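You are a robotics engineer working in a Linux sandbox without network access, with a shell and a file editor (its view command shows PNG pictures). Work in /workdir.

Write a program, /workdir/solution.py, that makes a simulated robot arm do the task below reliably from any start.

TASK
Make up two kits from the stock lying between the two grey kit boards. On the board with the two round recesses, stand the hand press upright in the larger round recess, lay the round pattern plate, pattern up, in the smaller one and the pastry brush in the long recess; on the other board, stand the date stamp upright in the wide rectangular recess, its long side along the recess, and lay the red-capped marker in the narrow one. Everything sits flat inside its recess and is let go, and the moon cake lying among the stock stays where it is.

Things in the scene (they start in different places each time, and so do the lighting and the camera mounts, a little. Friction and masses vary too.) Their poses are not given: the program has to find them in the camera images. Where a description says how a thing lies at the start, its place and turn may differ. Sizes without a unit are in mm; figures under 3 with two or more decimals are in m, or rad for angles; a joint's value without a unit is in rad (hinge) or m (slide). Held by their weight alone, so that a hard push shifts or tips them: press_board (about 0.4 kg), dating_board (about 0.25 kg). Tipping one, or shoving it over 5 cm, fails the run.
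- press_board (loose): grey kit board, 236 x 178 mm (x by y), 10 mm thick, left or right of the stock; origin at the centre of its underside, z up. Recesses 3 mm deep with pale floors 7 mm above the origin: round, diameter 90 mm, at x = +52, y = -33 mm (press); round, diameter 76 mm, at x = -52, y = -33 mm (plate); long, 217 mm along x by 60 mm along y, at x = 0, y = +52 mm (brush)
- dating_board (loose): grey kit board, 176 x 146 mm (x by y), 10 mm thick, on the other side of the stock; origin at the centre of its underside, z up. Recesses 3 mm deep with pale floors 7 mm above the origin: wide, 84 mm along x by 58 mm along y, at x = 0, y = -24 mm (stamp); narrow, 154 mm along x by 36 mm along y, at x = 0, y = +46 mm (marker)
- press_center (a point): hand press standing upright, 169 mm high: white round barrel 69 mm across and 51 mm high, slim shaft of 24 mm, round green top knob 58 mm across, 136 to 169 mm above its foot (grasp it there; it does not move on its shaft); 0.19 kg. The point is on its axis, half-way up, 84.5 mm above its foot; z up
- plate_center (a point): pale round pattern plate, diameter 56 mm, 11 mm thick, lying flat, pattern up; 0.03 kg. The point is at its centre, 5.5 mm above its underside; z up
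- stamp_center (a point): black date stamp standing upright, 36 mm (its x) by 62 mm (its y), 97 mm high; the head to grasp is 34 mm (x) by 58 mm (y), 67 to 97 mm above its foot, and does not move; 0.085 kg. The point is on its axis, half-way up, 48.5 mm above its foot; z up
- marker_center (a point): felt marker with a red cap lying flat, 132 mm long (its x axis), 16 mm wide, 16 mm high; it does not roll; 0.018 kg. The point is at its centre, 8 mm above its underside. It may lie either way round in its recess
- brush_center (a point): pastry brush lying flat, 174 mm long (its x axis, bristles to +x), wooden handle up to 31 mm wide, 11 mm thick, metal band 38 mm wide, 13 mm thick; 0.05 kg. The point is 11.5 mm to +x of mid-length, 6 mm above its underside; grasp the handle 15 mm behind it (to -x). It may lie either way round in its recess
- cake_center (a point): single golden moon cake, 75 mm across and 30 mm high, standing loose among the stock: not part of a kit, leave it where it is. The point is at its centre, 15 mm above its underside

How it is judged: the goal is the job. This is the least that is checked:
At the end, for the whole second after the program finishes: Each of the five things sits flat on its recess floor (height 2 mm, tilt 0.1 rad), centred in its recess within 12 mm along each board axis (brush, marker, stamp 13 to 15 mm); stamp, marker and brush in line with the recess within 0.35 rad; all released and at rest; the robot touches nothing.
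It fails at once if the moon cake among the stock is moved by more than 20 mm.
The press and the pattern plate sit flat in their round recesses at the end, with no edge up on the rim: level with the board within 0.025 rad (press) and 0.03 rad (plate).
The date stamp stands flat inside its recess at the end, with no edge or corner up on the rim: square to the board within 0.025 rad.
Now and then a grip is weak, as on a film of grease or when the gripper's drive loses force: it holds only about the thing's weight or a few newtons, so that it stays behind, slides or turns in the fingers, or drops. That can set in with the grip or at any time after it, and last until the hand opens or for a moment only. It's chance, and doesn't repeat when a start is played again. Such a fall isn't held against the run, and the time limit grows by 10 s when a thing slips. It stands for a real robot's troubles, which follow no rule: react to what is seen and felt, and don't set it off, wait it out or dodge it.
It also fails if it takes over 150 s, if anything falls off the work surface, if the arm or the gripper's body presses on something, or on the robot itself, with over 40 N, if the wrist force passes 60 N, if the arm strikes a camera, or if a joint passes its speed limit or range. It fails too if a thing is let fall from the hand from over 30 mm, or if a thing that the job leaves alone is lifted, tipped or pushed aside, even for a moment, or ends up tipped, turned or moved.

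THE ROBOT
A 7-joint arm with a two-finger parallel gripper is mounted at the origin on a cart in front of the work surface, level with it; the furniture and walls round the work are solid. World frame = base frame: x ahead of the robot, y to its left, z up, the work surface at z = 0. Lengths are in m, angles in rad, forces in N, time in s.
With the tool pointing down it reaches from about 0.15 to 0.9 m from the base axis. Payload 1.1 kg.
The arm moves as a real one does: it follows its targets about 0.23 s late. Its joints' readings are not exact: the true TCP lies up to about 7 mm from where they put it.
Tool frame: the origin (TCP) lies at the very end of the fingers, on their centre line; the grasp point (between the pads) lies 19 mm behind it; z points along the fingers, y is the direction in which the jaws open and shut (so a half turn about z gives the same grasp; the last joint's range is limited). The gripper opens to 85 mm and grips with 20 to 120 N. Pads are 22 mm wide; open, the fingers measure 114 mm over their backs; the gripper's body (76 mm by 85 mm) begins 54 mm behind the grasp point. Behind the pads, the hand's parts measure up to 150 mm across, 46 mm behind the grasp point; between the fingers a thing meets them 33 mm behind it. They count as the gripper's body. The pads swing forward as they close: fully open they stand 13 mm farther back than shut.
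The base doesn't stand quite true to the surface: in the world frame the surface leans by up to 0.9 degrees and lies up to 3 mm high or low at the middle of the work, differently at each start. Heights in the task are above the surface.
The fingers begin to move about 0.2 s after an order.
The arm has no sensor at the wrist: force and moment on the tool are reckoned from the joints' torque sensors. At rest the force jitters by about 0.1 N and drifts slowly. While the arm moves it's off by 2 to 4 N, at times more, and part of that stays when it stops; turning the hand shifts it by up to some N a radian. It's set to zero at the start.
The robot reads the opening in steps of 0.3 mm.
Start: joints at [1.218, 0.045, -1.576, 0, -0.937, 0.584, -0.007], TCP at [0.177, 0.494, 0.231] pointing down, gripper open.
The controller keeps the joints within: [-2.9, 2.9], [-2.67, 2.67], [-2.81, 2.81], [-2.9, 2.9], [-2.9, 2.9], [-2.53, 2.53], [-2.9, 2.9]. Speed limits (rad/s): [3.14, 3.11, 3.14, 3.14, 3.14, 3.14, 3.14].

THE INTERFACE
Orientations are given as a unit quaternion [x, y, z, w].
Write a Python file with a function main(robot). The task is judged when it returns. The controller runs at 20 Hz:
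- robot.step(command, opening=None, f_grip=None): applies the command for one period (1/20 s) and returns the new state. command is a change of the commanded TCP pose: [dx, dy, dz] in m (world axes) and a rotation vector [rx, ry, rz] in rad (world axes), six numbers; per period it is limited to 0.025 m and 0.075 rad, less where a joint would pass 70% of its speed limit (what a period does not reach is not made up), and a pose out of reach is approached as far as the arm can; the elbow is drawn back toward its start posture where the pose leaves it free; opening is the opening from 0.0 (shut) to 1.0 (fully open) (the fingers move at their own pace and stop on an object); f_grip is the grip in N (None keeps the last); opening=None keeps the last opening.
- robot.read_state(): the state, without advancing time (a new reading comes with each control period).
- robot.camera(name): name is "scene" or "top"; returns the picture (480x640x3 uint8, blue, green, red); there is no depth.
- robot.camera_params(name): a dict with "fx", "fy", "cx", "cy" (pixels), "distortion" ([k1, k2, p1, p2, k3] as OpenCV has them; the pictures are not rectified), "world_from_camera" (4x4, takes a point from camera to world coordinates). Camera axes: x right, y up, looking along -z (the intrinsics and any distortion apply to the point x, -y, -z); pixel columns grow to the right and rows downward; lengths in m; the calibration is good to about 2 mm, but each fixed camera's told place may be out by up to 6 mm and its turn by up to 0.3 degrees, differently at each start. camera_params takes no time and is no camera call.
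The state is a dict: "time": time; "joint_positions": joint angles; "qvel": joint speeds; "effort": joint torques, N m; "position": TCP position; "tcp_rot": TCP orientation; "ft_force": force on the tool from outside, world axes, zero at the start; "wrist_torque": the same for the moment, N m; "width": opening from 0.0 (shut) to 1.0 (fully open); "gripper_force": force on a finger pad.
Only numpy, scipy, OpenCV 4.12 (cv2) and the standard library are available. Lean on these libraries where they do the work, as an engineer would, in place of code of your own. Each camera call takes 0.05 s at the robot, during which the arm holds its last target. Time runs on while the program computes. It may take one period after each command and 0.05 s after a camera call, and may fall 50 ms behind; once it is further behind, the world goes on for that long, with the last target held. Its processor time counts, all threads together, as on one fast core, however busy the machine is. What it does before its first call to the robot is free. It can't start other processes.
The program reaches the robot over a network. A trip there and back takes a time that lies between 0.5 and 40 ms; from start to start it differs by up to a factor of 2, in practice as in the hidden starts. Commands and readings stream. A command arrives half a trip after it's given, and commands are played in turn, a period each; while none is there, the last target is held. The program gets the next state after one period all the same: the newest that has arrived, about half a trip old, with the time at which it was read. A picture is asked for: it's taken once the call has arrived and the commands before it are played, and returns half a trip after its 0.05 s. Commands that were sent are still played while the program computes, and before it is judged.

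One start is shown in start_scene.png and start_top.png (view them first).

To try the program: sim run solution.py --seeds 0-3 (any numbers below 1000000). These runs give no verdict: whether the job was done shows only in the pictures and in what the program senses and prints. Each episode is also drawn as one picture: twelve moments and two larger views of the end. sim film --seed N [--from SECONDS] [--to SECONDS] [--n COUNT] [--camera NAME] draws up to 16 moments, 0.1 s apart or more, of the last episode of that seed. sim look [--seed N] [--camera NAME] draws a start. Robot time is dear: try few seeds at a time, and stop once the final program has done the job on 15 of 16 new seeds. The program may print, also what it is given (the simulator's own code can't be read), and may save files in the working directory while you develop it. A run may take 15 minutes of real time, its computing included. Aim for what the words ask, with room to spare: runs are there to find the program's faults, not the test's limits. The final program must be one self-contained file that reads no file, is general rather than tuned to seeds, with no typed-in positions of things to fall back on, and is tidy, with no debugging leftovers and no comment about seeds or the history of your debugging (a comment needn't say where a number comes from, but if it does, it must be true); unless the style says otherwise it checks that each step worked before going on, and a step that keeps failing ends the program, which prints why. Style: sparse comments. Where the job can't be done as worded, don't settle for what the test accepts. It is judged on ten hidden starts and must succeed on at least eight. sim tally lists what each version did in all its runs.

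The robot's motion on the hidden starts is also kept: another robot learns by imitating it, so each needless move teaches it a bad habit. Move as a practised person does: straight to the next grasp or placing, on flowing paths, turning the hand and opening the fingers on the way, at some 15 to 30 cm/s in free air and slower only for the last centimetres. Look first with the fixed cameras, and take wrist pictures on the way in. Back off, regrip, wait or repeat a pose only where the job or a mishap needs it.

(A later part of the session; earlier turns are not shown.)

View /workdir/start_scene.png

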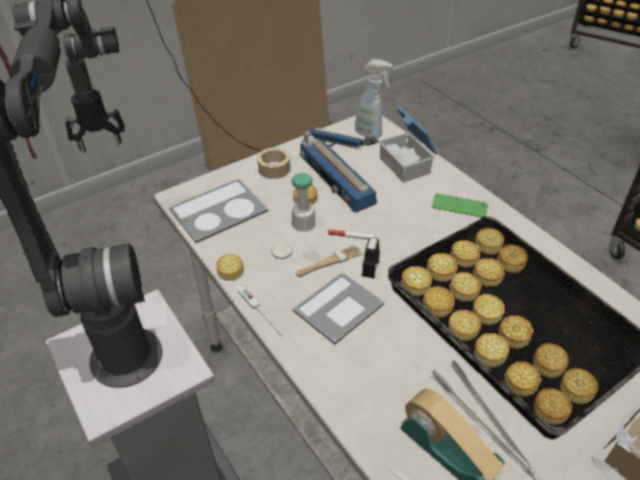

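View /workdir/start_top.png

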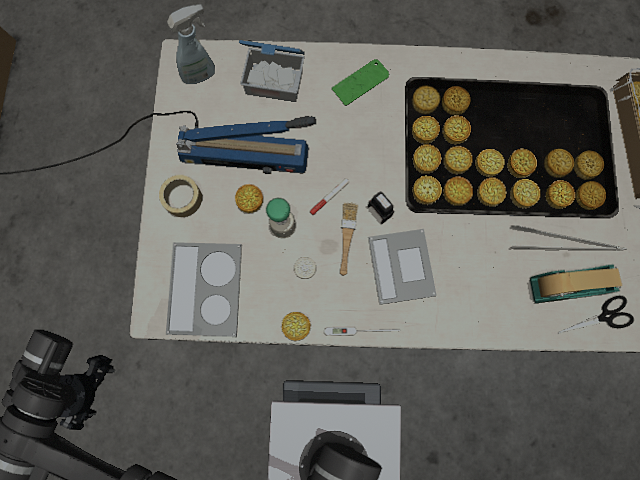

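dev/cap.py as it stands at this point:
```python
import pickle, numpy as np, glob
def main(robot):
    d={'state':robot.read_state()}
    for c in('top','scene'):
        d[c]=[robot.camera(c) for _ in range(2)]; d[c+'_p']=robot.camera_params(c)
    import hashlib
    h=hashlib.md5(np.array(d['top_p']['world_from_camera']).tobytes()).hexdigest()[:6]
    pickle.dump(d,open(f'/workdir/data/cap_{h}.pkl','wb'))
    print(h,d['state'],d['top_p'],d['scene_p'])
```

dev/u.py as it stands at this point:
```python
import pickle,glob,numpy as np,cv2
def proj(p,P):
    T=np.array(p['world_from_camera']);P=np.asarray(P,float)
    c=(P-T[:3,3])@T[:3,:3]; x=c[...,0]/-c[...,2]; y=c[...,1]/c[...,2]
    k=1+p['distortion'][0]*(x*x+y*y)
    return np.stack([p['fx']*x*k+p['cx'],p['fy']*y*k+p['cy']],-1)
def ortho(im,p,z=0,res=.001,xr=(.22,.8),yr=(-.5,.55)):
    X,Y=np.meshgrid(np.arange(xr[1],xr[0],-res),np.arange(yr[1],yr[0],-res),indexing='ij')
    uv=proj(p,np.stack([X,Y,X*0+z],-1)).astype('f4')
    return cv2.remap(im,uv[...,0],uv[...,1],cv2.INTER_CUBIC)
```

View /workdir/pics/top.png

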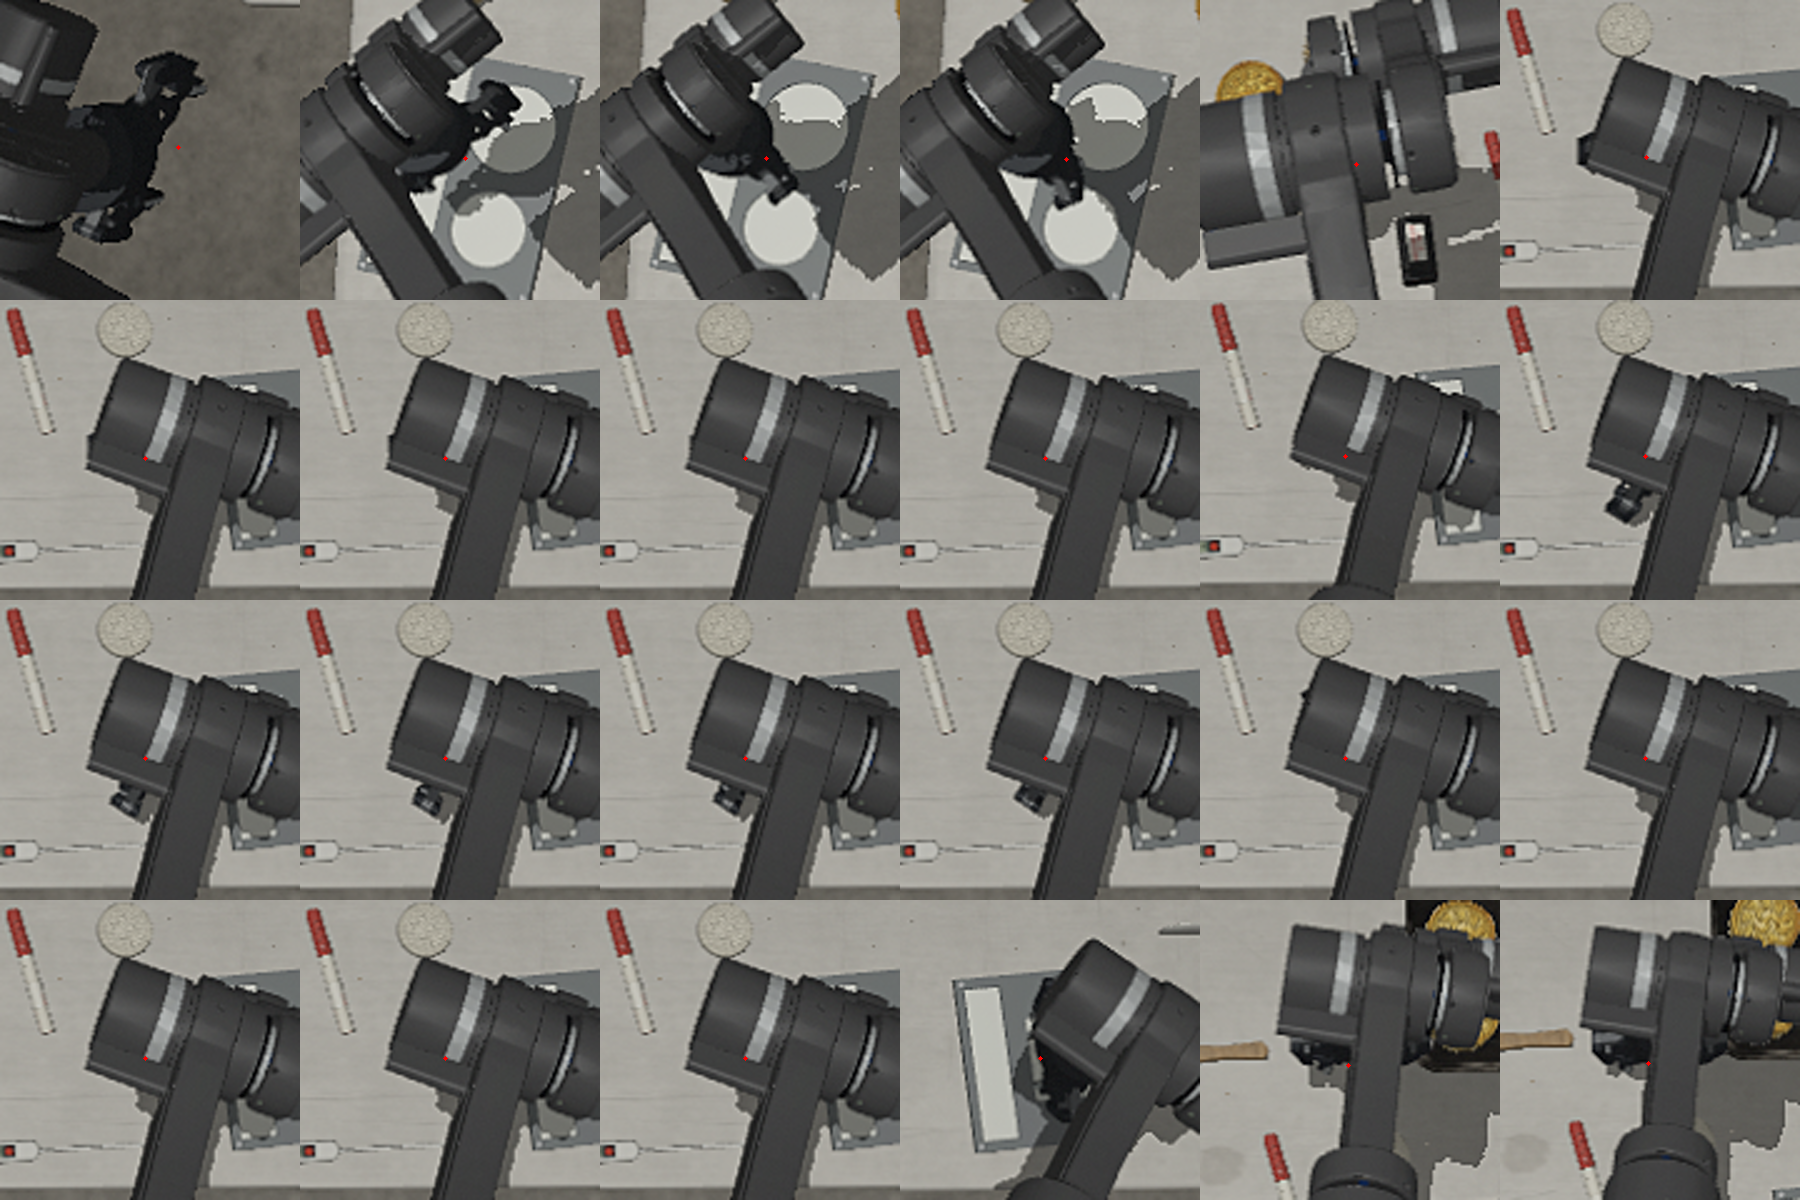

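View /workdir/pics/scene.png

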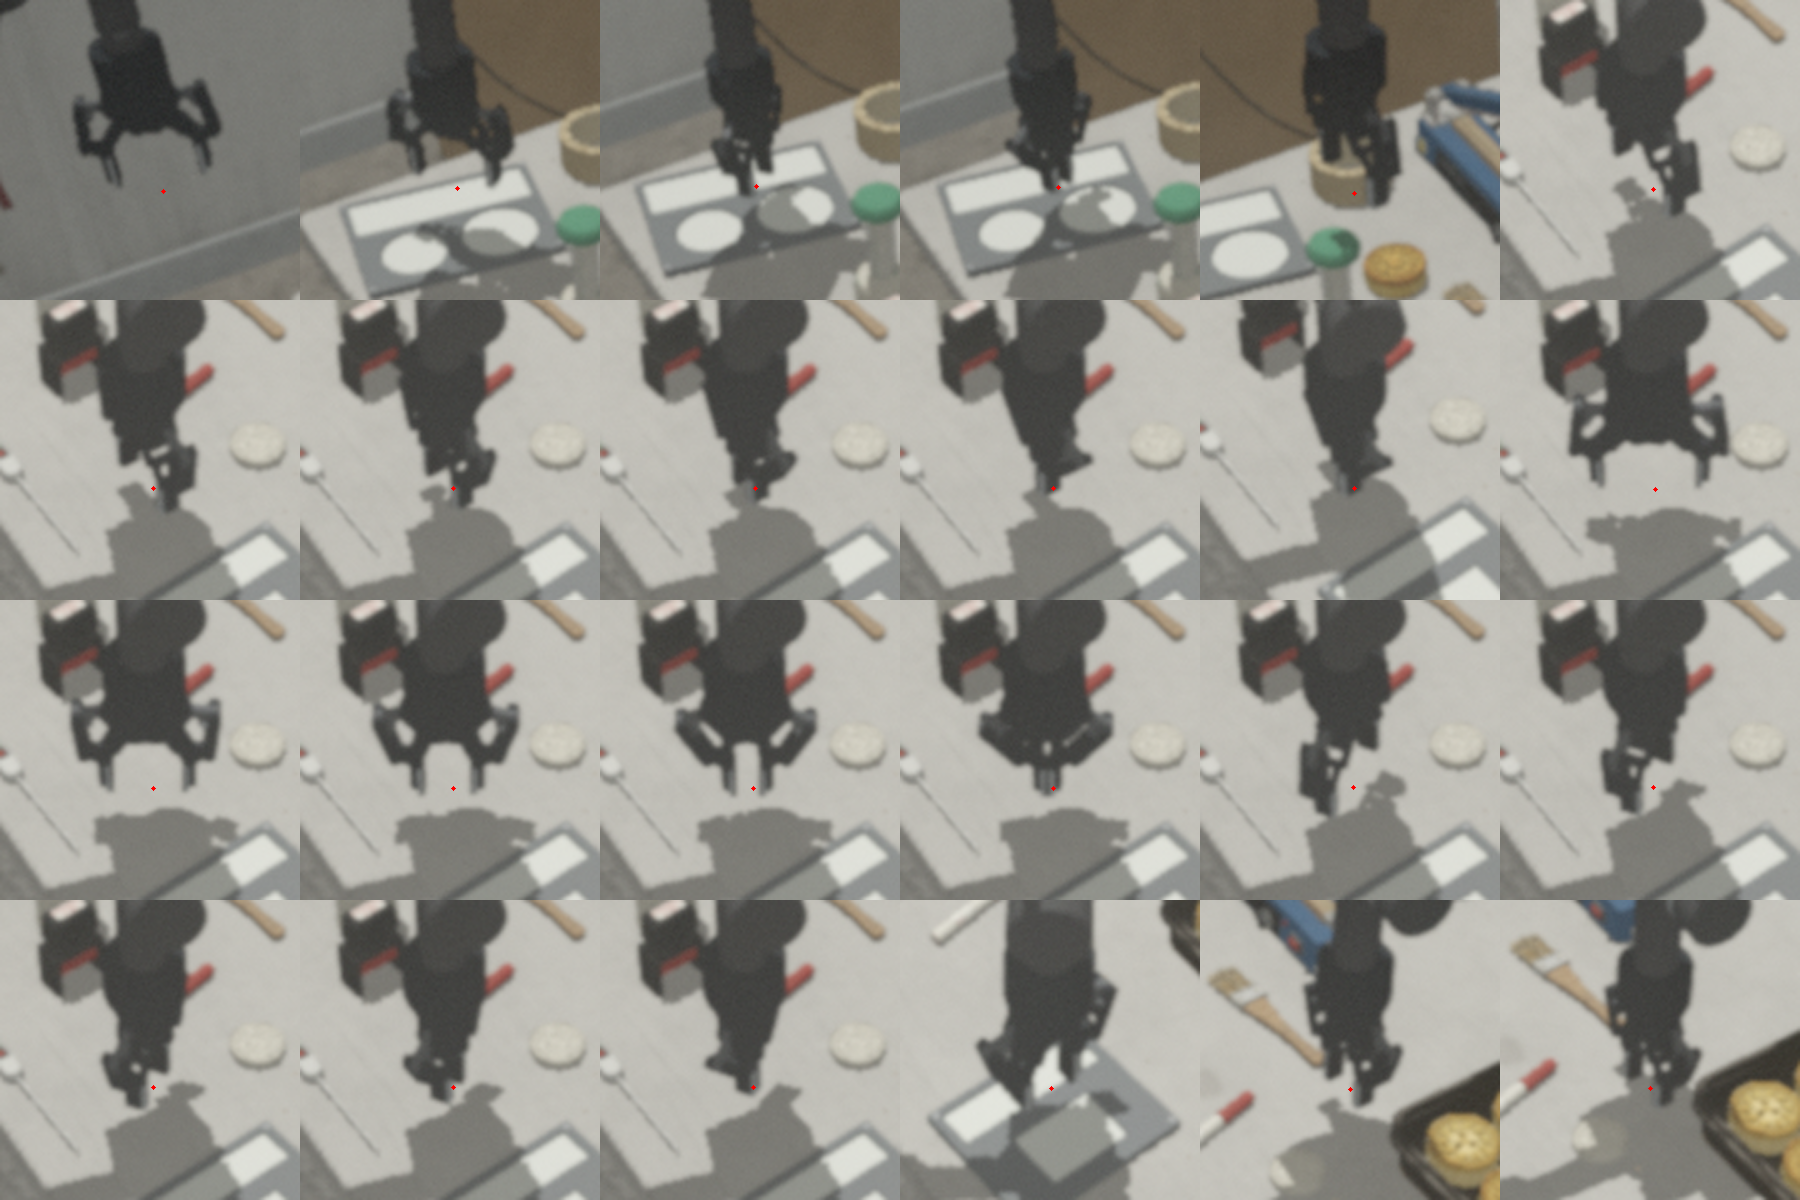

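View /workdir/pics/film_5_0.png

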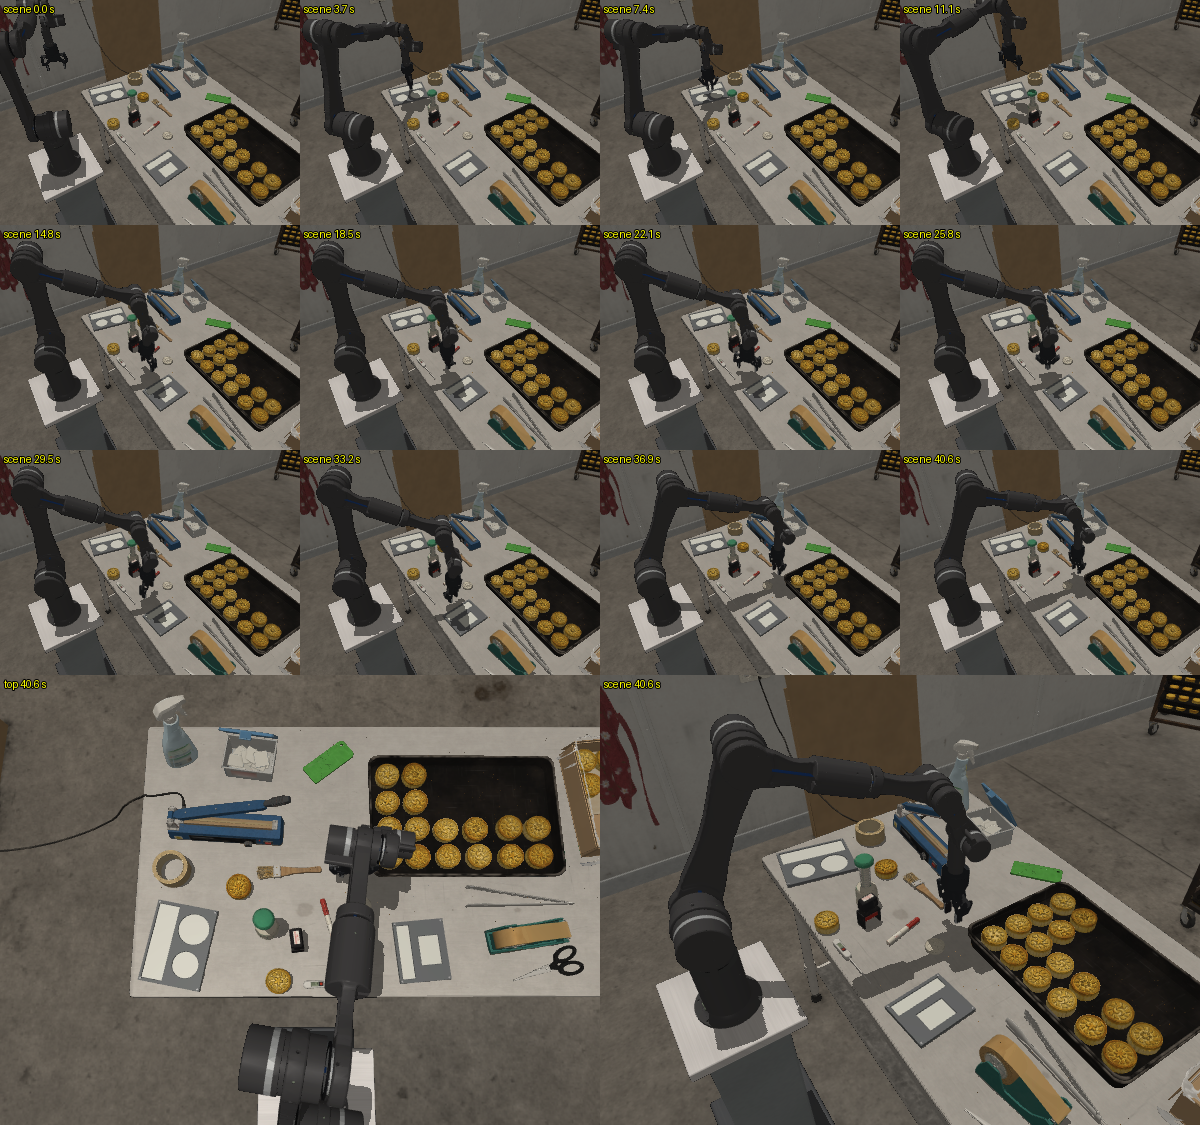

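```bash
cd /workdir; cat > dev/cap.py <<'E'
import pickle, numpy as np, hashlib
def main(robot):
    d={'state':robot.read_state()}
    for c in('top','scene'):
        d[c]=[robot.camera(c)]; d[c+'_p']=robot.camera_params(c)
    h=hashlib.md5(np.array(d['top_p']['world_from_camera']).tobytes()).hexdigest()[:6]
    pickle.dump(d,open(f'/workdir/data/cap_{h}.pkl','wb'))
    print(h)
E
sim run dev/cap.py --seeds 4-19 | grep -v peaks | tr '\n' ' '
python3 - <<'E'
import sys,os;sys.path.insert(0,'dev')
from u import *
fs=sorted(glob.glob('data/cap_*'),key=os.path.getmtime)
t=[ortho(d['top'][0],d['top_p'],res=.0022,xr=(.22,.82),yr=(-.55,.57)) for d in (pickle.load(open(f,'rb')) for f in fs)]
cv2.imwrite('pics/a.png',np.vstack([np.hstack(t[k:k+4]) for k in range(0,len(t),4)]))
E
```

View /workdir/pics/a.png

```text
seed 4: ran (1.42 s)   printed:     36cb5e seed 5: ran (1.42 s)   printed:     f9267a seed 6: ran (1.42 s)   printed:     bf8bd8 seed 7: ran (1.42 s)   printed:     b2c36e seed 8: ran (1.42 s)   printed:     d5355d seed 9: ran (1.43 s)   printed:     2815f1 seed 10: ran (1.42 s)   printed:     c873aa seed 11: ran (1.42 s)   printed:     28b5ac seed 12: ran (1.42 s)   printed:     188e3e seed 13: ran (1.42 s)   printed:     f3b1bd seed 14: ran (1.42 s)   printed:     172ec4 seed 15: ran (1.42 s)   printed:     d6df9e seed 16: ran (1.42 s)   printed:     2e73c8 seed 17: ran (1.42 s)   printed:     aeafa0 seed 18: ran (1.42 s)   printed:     ce1650 seed 19: ran (1.42 s)   printed:     4ebaa9 16 run
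```

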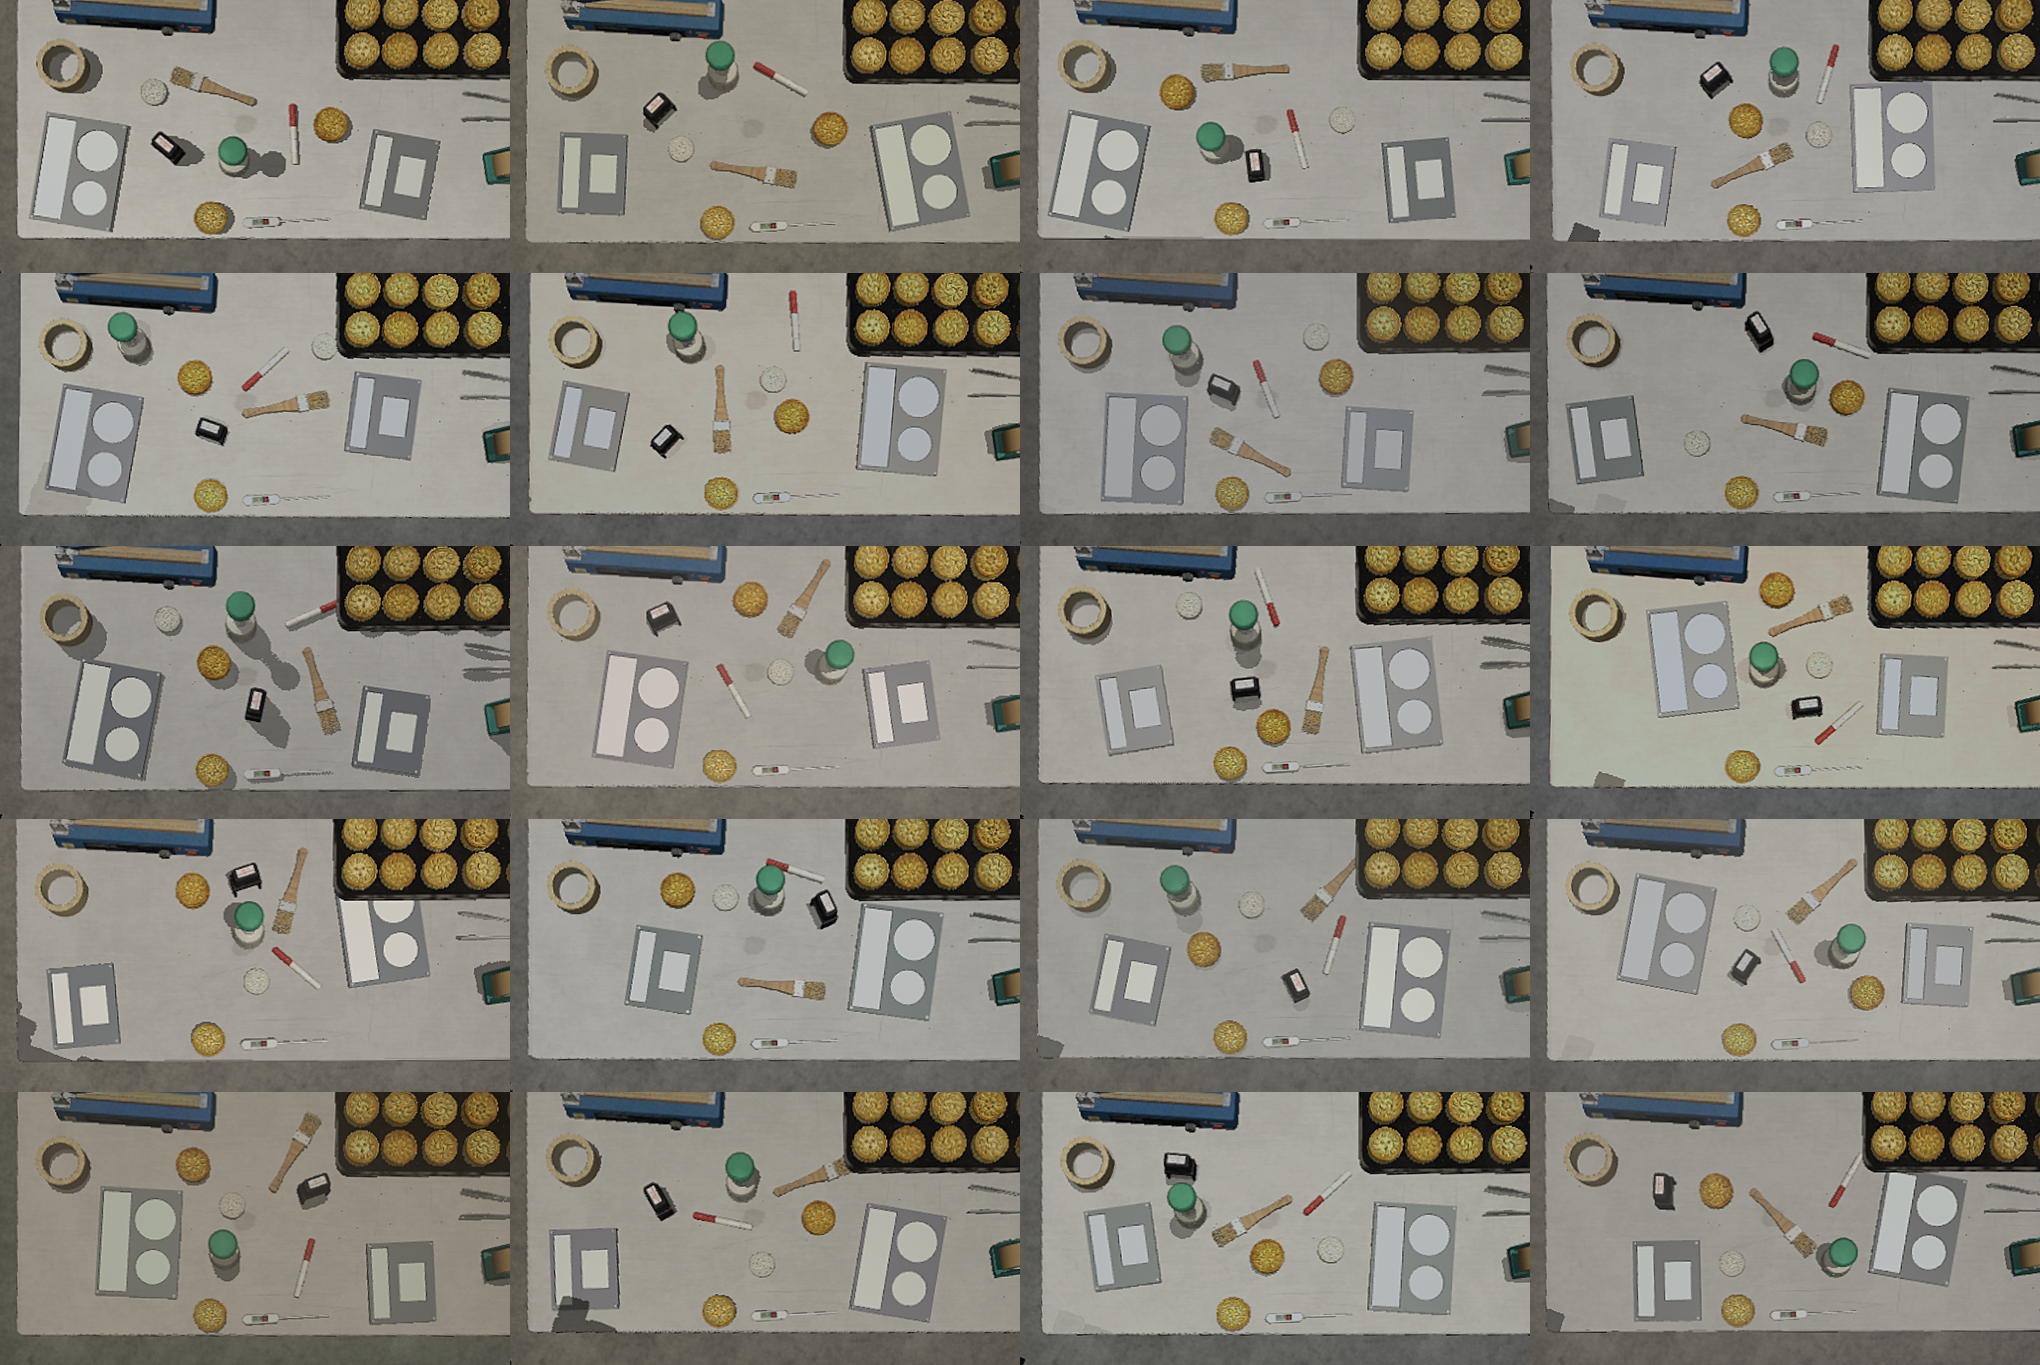

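```bash
cd /workdir/data; i=0; for h in 0d0807 559d4f 4eafb0 a80f52 36cb5e f9267a bf8bd8 b2c36e d5355d 2815f1 c873aa 28b5ac 188e3e f3b1bd 172ec4 d6df9e 2e73c8 aeafa0 ce1650 4ebaa9; do mv cap_$h.pkl s$i.pkl; i=$((i+1)); done; cd ..
python3 - <<'E'
import sys,os;sys.path.insert(0,'dev')
from u import *
rows=[]
for s in(12,8,4,13):
    d=pickle.load(open(f'data/s{s}.pkl','rb'))
    rows.append(np.hstack([cv2.resize(d['top'][0][140:300,270:490],None,fx=3,fy=3,interpolation=cv2.INTER_CUBIC),cv2.resize(d['scene'][0][170:330,250:470],None,fx=3,fy=3,interpolation=cv2.INTER_CUBIC)]))
cv2.imwrite('pics/a.png',np.vstack(rows))
E
```

View /workdir/pics/a.png

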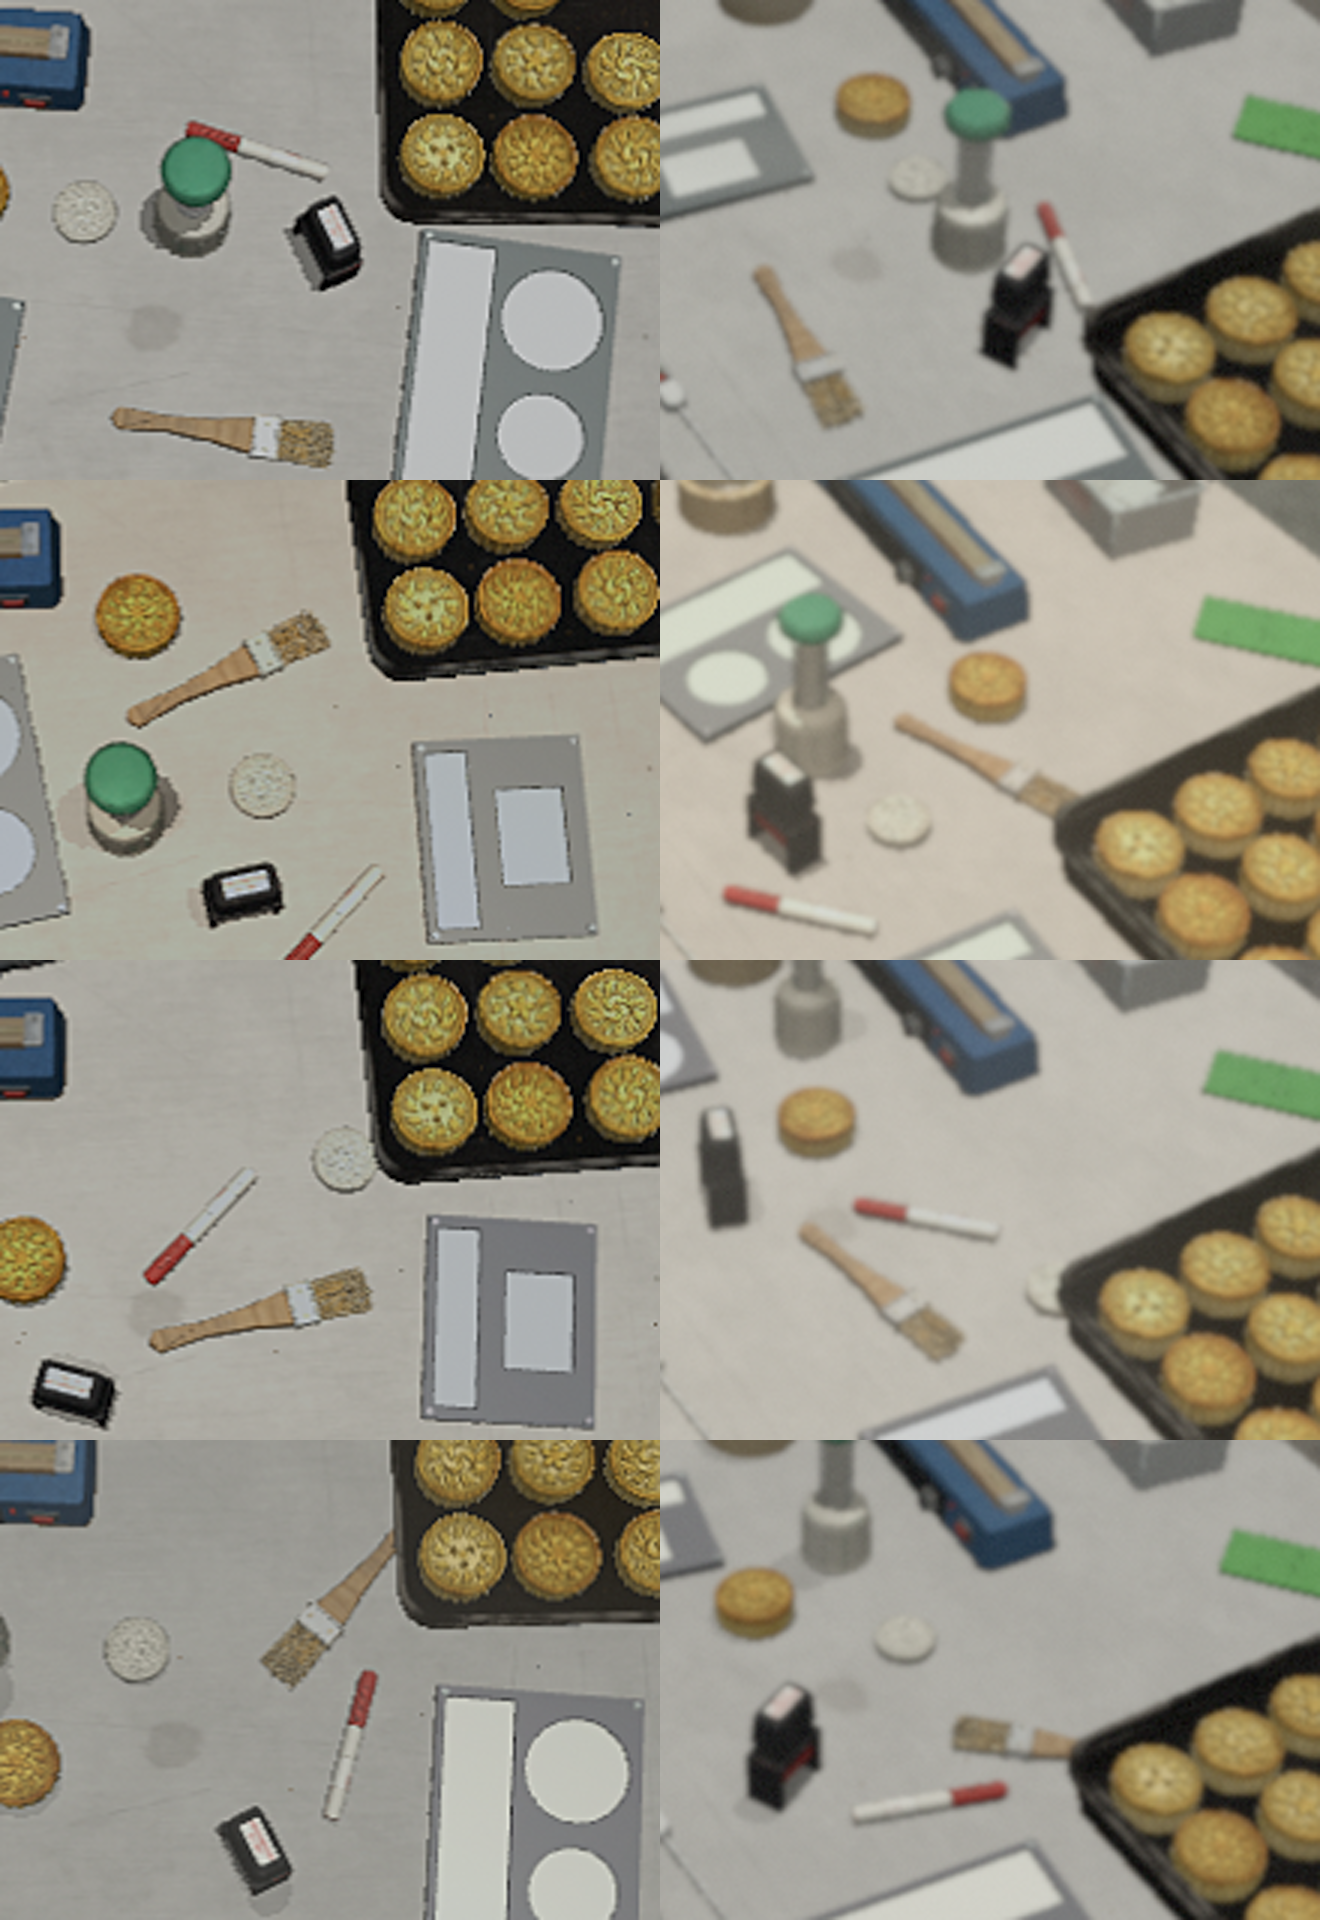

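```bash
cd /workdir; python3 - <<'E'
import sys,os;sys.path.insert(0,'dev')
from u import *
rows=[]
for s in(15,14,9,11):
    d=pickle.load(open(f'data/s{s}.pkl','rb'))
    rows.append(np.hstack([cv2.resize(d['top'][0][140:300,270:490],None,fx=3,fy=3,interpolation=cv2.INTER_CUBIC),cv2.resize(d['scene'][0][200:360,250:470],None,fx=3,fy=3,interpolation=cv2.INTER_CUBIC)]))
cv2.imwrite('pics/a.png',np.vstack(rows))
E
```

View /workdir/pics/a.png

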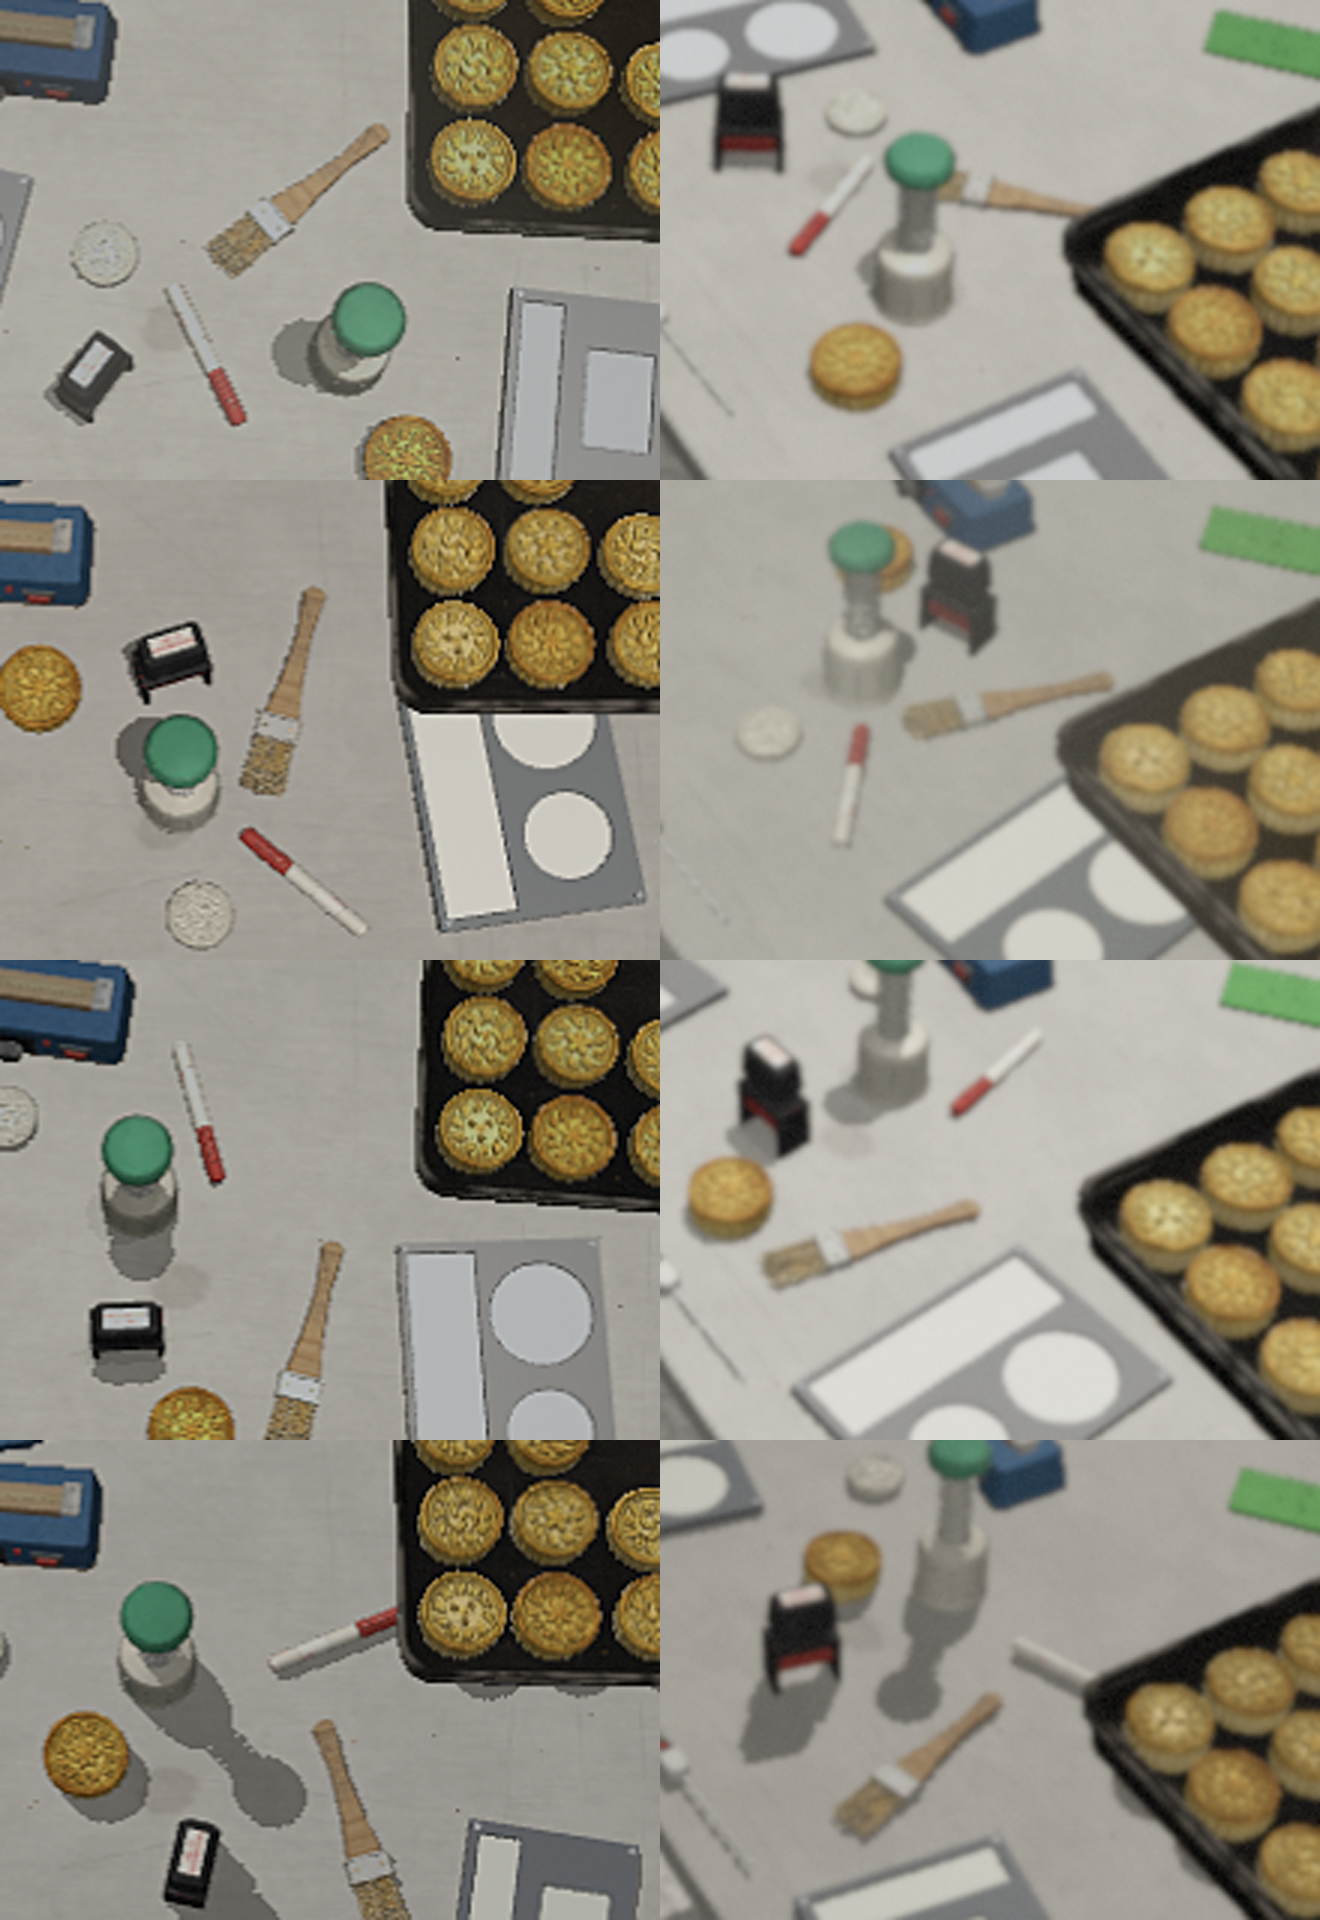

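```bash
cd /workdir; cat > dev/vis.py <<'E'
import itertools

import cv2
import numpy as np
from scipy.optimize import least_squares
from scipy.spatial.transform import Rotation

cv2.setNumThreads(1)
MM = 1e-3
AREA = np.array([[0.25, -0.53], [0.85, 0.55]])  # part of the surface that is searched
MIDDLE = np.array([0.52, 0.0, 0.0])
FLOOR, RIM = 7 * MM, 10 * MM


def wrap(a, period=2 * np.pi):
    return (a + period / 2) % period - period / 2


def rot_z(a):
    c, s = np.cos(a), np.sin(a)
    return np.array([[c, -s, 0], [s, c, 0], [0, 0, 1]])


def placed(points, poses):
    """Body points (n, 3) at each of the poses (..., [x, y, yaw])."""
    x, y, a = np.moveaxis(np.asarray(poses, np.float32)[..., None], -2, 0)
    c, s = np.cos(a), np.sin(a)
    px, py, pz = np.asarray(points, np.float32).T
    return np.stack([x + c * px - s * py, y + s * px + c * py, pz + 0 * x], -1)


class Camera:
    def __init__(self, params, shift=np.zeros(6)):
        self.params = params
        pose = np.asarray(params["world_from_camera"])
        self.origin = pose[:3, 3] + shift[:3]
        self.axes = Rotation.from_rotvec(shift[3:]).as_matrix() @ pose[:3, :3] * [1, -1, -1]
        self.matrix = np.array([[params["fx"], 0, params["cx"]], [0, params["fy"], params["cy"]], [0, 0, 1]])
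        self.distortion = np.asarray(params["distortion"], float)

    def project(self, points):
        c = (points - self.origin) @ self.axes
        x, y = c[..., 0] / c[..., 2], c[..., 1] / c[..., 2]
        k1, k2, p1, p2, k3 = self.distortion
        r = x * x + y * y
        k = 1 + r * (k1 + r * (k2 + r * k3)) + 2 * (p1 * y + p2 * x)
        return np.stack([x * k + p2 * r, y * k + p1 * r], -1) * self.matrix[[0, 1], [0, 1]] + self.matrix[:2, 2]

    def lift(self, pixels, z):
        """Where the rays of the pixels meet the height z."""
        xy = cv2.undistortPoints(np.reshape(pixels, (-1, 1, 2)).astype(float), self.matrix, self.distortion)[:, 0]
        rays = np.c_[xy, np.ones(len(xy))] @ self.axes.T
        return self.origin + rays * (z - self.origin[2]) / rays[:, 2:]


def sample(image, pixels):
    uv = np.asarray(pixels, np.float32)
    flat = uv.reshape(-1, uv.shape[-2], 2)
    return cv2.remap(image, flat, None, cv2.INTER_LINEAR, borderMode=cv2.BORDER_REPLICATE).reshape(uv.shape[:-1])


def ground_grid(cell, z=0.0):
    x, y = np.meshgrid(*(np.arange(lo, hi, cell) for lo, hi in AREA.T), indexing="ij")
    return np.stack([x, y, np.full_like(x, z)], -1)


class View:
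    """A picture as maps that change little with the light: log brightness and log colour ratios."""

    def __init__(self, camera, picture):
        self.camera = camera
        b, g, r = cv2.split(cv2.log(cv2.GaussianBlur(picture.astype(np.float32), (5, 5), 0.6) + 12))
        table = camera.project(ground_grid(0.03))
        b, g, r = (c - np.median(sample(c, table)) for c in (b, g, r))
        self.maps = {"light": (b + g + r) / 3, "red": r - g, "warm": r - b, "green": g - r}


class Outline:
    """Pairs of points either side of a body's edges, where a map is expected to step."""

    def __init__(self):
        self.parts = []

    def add(self, channel, step, corners, z, closed=True, gap=2.2, spacing=5.0, weight=1.0):
        """An anticlockwise run of corners in mm; step is the expected inside less outside."""
        corners = np.asarray(corners, float)
        path = np.vstack([corners, corners[:1]]) if closed else corners
        run = np.r_[0, np.cumsum(np.linalg.norm(np.diff(path, axis=0), axis=1))]
        n = max(3, round(run[-1] / spacing))
        at = (np.arange(n) + 0.5) * run[-1] / n
        point = lambda s: np.c_[np.interp(s, run, path[:, 0]), np.interp(s, run, path[:, 1])]
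        along = point(at + 0.5) - point(at - 0.5)
        out = along[:, ::-1] * [1, -1] / np.linalg.norm(along, axis=1, keepdims=True)
        pairs = np.vstack([point(at) - gap * out, point(at) + gap * out])
        self.parts.append((channel, step, weight, np.c_[pairs, np.full(2 * n, z)] * MM))
        return self

    def score(self, view, poses, z=0.0):
        total = count = 0
        for channel, step, weight, pairs in self.parts:
            values = sample(view.maps[channel], view.camera.project(placed(pairs + [0, 0, z], poses)))
            total = total + weight * edge_score(values, step).sum(-1)
            count += weight * len(pairs) / 2
        return total / count


def edge_score(values, step):
    inside, outside = np.split(values, 2, -1)
    d = (inside - outside) / step
    return d / (np.abs(d) + 0.5)


def climb(score, start, steps, levels=5):
    """Grid search on ever finer grids; returns the best point and its score."""
    grid = np.array(list(itertools.product(*([0, -1, 1, -2, 2] if s else [0] for s in steps)))) * steps
    best = np.array(start, float)
    for level in range(levels):
        tries = best + grid / 2 ** level
        values = score(tries)
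        best = tries[np.argmax(values)]
    return best, values.max()


def box(length, width, x=0.0, y=0.0):
    return np.array([[-1, -1], [1, -1], [1, 1], [-1, 1]]) * [length / 2, width / 2] + [x, y]


def disc(diameter, x=0.0, y=0.0, n=32):
    a = np.arange(n) * 2 * np.pi / n
    return np.c_[np.cos(a), np.sin(a)] * diameter / 2 + [x, y]


BOARDS = {
    "press board": (box(236, 178), [disc(90, 52, -33), disc(76, -52, -33), box(217, 60, 0, 52)]),
    "dating board": (box(176, 146), [box(84, 58, 0, -24), box(154, 36, 0, 46)]),
}


def board_outline(name, gap=2.5):
    edge, recesses = BOARDS[name]
    outline = Outline().add("light", -0.3, edge, 5, gap=gap, spacing=20, weight=0.3)
    for recess in recesses:
        outline.add("light", 0.3, recess, 8.5, gap=gap, spacing=7)
    return outline


def slopes(image):
    g = np.dstack([cv2.Sobel(image, cv2.CV_32F, 1, 0), cv2.Sobel(image, cv2.CV_32F, 0, 1)]) / 8
    return g / (np.linalg.norm(g, axis=2, keepdims=True) + 0.03)


def find_board(view, name):
    cell, half = 6 * MM, 26
    grid = ground_grid(cell, RIM)
    seen = slopes(sample(cv2.GaussianBlur(view.maps["light"], (0, 0), 1.2), view.camera.project(grid)))
    seen = cv2.copyMakeBorder(seen, 12, 12, 12, 12, cv2.BORDER_CONSTANT)
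    edge, recesses = BOARDS[name]
    found = []
    for yaw in np.arange(-np.pi, np.pi, np.pi / 32):
        drawn = np.full((2 * half + 1,) * 2, 200, np.uint8)
        for shape, shade in [(edge, 140)] + [(r, 220) for r in recesses]:
            corners = (shape * MM @ rot_z(yaw)[:2, :2].T / cell + half)[:, ::-1]
            cv2.fillConvexPoly(drawn, np.int32(corners * 16), shade, cv2.LINE_AA, 4)
        _, value, _, (j, i) = cv2.minMaxLoc(cv2.matchTemplate(seen, slopes(drawn / np.float32(200)), cv2.TM_CCORR))
        found.append((value, [*(AREA[0] + (np.array([i, j]) + half - 12) * cell), yaw]))
    found.sort(key=lambda f: -f[0])
    return max((fit_board(view, name, pose) for _, pose in found[:3]), key=lambda f: f[1])


def fit_board(view, name, pose, reach=4 * MM):
    wide, fine = board_outline(name, 6), board_outline(name)
    pose, _ = climb(lambda p: wide.score(view, p), pose, [reach, reach, 0.02], 3)
    return climb(lambda p: fine.score(view, p), pose, [MM, MM, 0.008], 4)


def align_cameras(params, marks):
    """Small moves of the cameras and the surface that make both cameras agree on the boards' marks."""
    spread = np.array(([3 * MM] * 3 + [0.0025] * 3) * 2 + [0.008, 0.008, 2 * MM])

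    def unpack(x):
        x = x * spread
        lean, foot = Rotation.from_rotvec([x[12], x[13], 0]).as_matrix(), MIDDLE + [0, 0, x[14]]
        cameras = {name: Camera(params[name], shift) for name, shift in zip(params, (x[:6], x[6:12]))}
        for camera in cameras.values():
            camera.origin, camera.axes = MIDDLE + (camera.origin - foot) @ lean, lean.T @ camera.axes
        return cameras, lean, foot

    def misfit(x):
        a, b = (camera.lift(marks[name], RIM)[:, :2] for name, camera in unpack(x)[0].items())
        return np.r_[x, (a - b).ravel() / (0.7 * MM)]

    r=least_squares(misfit, np.zeros(15), max_nfev=6)
    align_cameras.r=r
    return unpack(r.x)
E
cat > dev/t1.py <<'E'
import sys,time,pickle;sys.path.insert(0,'dev')
from vis import *
np.set_printoptions(precision=3,suppress=True,linewidth=200)
out={}
for s in range(20):
    d=pickle.load(open(f'data/s{s}.pkl','rb'));t=time.process_time()
    P={c:d[c+'_p'] for c in('top','scene')}
    V={c:View(Camera(P[c]),d[c][0]) for c in P}
    marks={c:[] for c in P};txt=''
    for b in BOARDS:
        p,v=find_board(V['top'],b); q,w=fit_board(V['scene'],b,p,8*MM)
        for c,x in(('top',p),('scene',q)): marks[c].append(V[c].camera.project(placed([[-.06,0,RIM],[.06,0,RIM]],x)))
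        txt+=f'{p} {v:.2f} {w:.2f} {(q-p)*1000} '
    cams,lean,foot=align_cameras(P,marks);r=align_cameras.r
    print(s,txt,'res %.2f prior %.1f'%(abs(r.fun[15:]).max()*.7,np.linalg.norm(r.x)),round(time.process_time()-t,2))
    out[s]=cams,lean,foot
pickle.dump(out,open('data/cams.pkl','wb'))
E
python3 dev/t1.py
```

```text
0 [ 0.444  0.395 -0.198] 0.72 0.46 [-0.75  14.375 -4.   ] [ 0.424 -0.305  0.087] 0.74 0.58 [-3.625  2.25  -1.   ]  res 0.27 prior 2.0 1.16
1 [ 0.444 -0.329  0.183] 0.71 0.61 [ 7.25  -6.875 -6.   ] [ 0.439  0.388 -0.042] 0.72 0.48 [ 7.  -2.5  1. ]  res 0.44 prior 1.8 1.24
2 [ 0.442  0.396 -0.164] 0.68 0.46 [-6.   10.75  6.  ] [ 0.436 -0.306 -0.181] 0.73 0.56 [-8.25   1.875  9.   ]  res 0.33 prior 2.0 1.13
3 [ 0.755 -0.282  0.039] 0.31 0.28 [ 7.75 27.   14.  ] [ 0.419  0.333 -0.13 ] 0.65 0.48 [-2.625 -3.625 -2.   ]  res 1.56 prior 6.2 1.18
4 [ 0.445  0.362 -0.174] 0.68 0.49 [-3.     3.125  5.   ] [ 0.506 -0.27  -0.135] 0.68 0.59 [2.875 1.25  5.   ]  res 0.50 prior 2.5 1.16
5 [ 0.498 -0.288 -0.088] 0.64 0.58 [ 0.  -6.5  4. ] [ 0.482  0.395 -0.188] 0.67 0.46 [-1.875  2.25  10.   ]  res 0.41 prior 2.5 1.13
6 [ 0.434  0.296 -0.048] 0.63 0.48 [ 2.875 11.125 -4.   ] [ 0.433 -0.214 -0.066] 0.60 0.54 [ 2.5    8.875 -4.   ]  res 0.15 prior 1.3 1.03
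7 [ 0.44  -0.292 -0.105] 0.73 0.60 [-7.5   -3.375 -4.   ] [0.453 0.404 0.134] 0.73 0.48 [ -1.25   4.5  -10.  ]  res 0.29 prior 2.2 1.18
8 [0.57  0.212 0.115] 0.59 0.39 [ 5.75 -2.5   1.  ] [ 0.491 -0.269 -0.054] 0.61 0.51 [ 8.    -0.125  7.   ]  res 0.25 prior 1.5 1.06
9 [ 0.492 -0.256  0.112] 0.61 0.55 [-6.625  5.5   -4.   ] [0.459 0.317 0.161] 0.61 0.47 [-8.375  8.75  -2.   ]  res 0.32 prior 1.8 1.13
10 [ 0.46   0.283 -0.143] 0.69 0.47 [ 7.75 11.25 -4.  ] [ 0.471 -0.289  0.133] 0.68 0.58 [ 5.75  3.25 -1.  ]  res 0.29 prior 1.7 0.98
11 [ 0.441  0.322 -0.186] 0.74 0.54 [-3.25  -8.875  3.   ] [ 0.414 -0.287 -0.149] 0.73 0.62 [-1.5   -4.625  5.   ]  res 0.16 prior 1.0 1.05
12 [ 0.506 -0.276 -0.129] 0.70 0.64 [ 3.375 -6.5   10.   ] [ 0.488  0.232 -0.16 ] 0.72 0.51 [  0.125 -10.875  17.   ]  res 0.38 prior 2.0 0.99
13 [ 0.466 -0.274 -0.095] 0.70 0.62 [-4.125 -1.375 -3.   ] [ 0.466  0.327 -0.202] 0.71 0.52 [-3.25  0.   -1.  ]  res 0.13 prior 0.7 1.06
14 [ 0.577 -0.267  0.167] 0.53 0.45 [  2.75    1.625 -23.   ] [0.408 0.385 0.091] 0.74 0.49 [1.5 2.5 9. ]  res 1.22 prior 0.9 1.02
15 [ 0.566  0.269 -0.181] 0.61 0.49 [ 5.   -2.75 -5.  ] [ 0.498 -0.324 -0.064] 0.53 0.60 [ -0.75  -11.125  -1.   ]  res 0.20 prior 2.4 1.09
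16 [ 0.454 -0.29  -0.058] 0.66 0.58 [ 7.625 12.    -3.   ] [0.479 0.344 0.14 ] 0.68 0.48 [ 8.75  10.875  1.   ]  res 0.29 prior 2.0 1.07
17 [ 0.488  0.264 -0.053] 0.69 0.45 [5.125 4.875 0.   ] [ 0.401 -0.31   0.044] 0.69 0.60 [ 5.125 -2.625  6.   ]  res 0.34 prior 1.9 1.08
18 [ 0.444 -0.281 -0.169] 0.70 0.54 [ 2.5 -9.5  5. ] [0.43  0.405 0.031] 0.71 0.44 [ 5.625 -3.5    2.   ]  res 0.39 prior 1.8 1.2
19 [ 0.523 -0.281 -0.172] 0.72 0.64 [-13.875 -11.25    0.   ] [0.405 0.268 0.015] 0.72 0.56 [-14.    -9.25   9.  ]  res 0.42 prior 2.6 1.27
```

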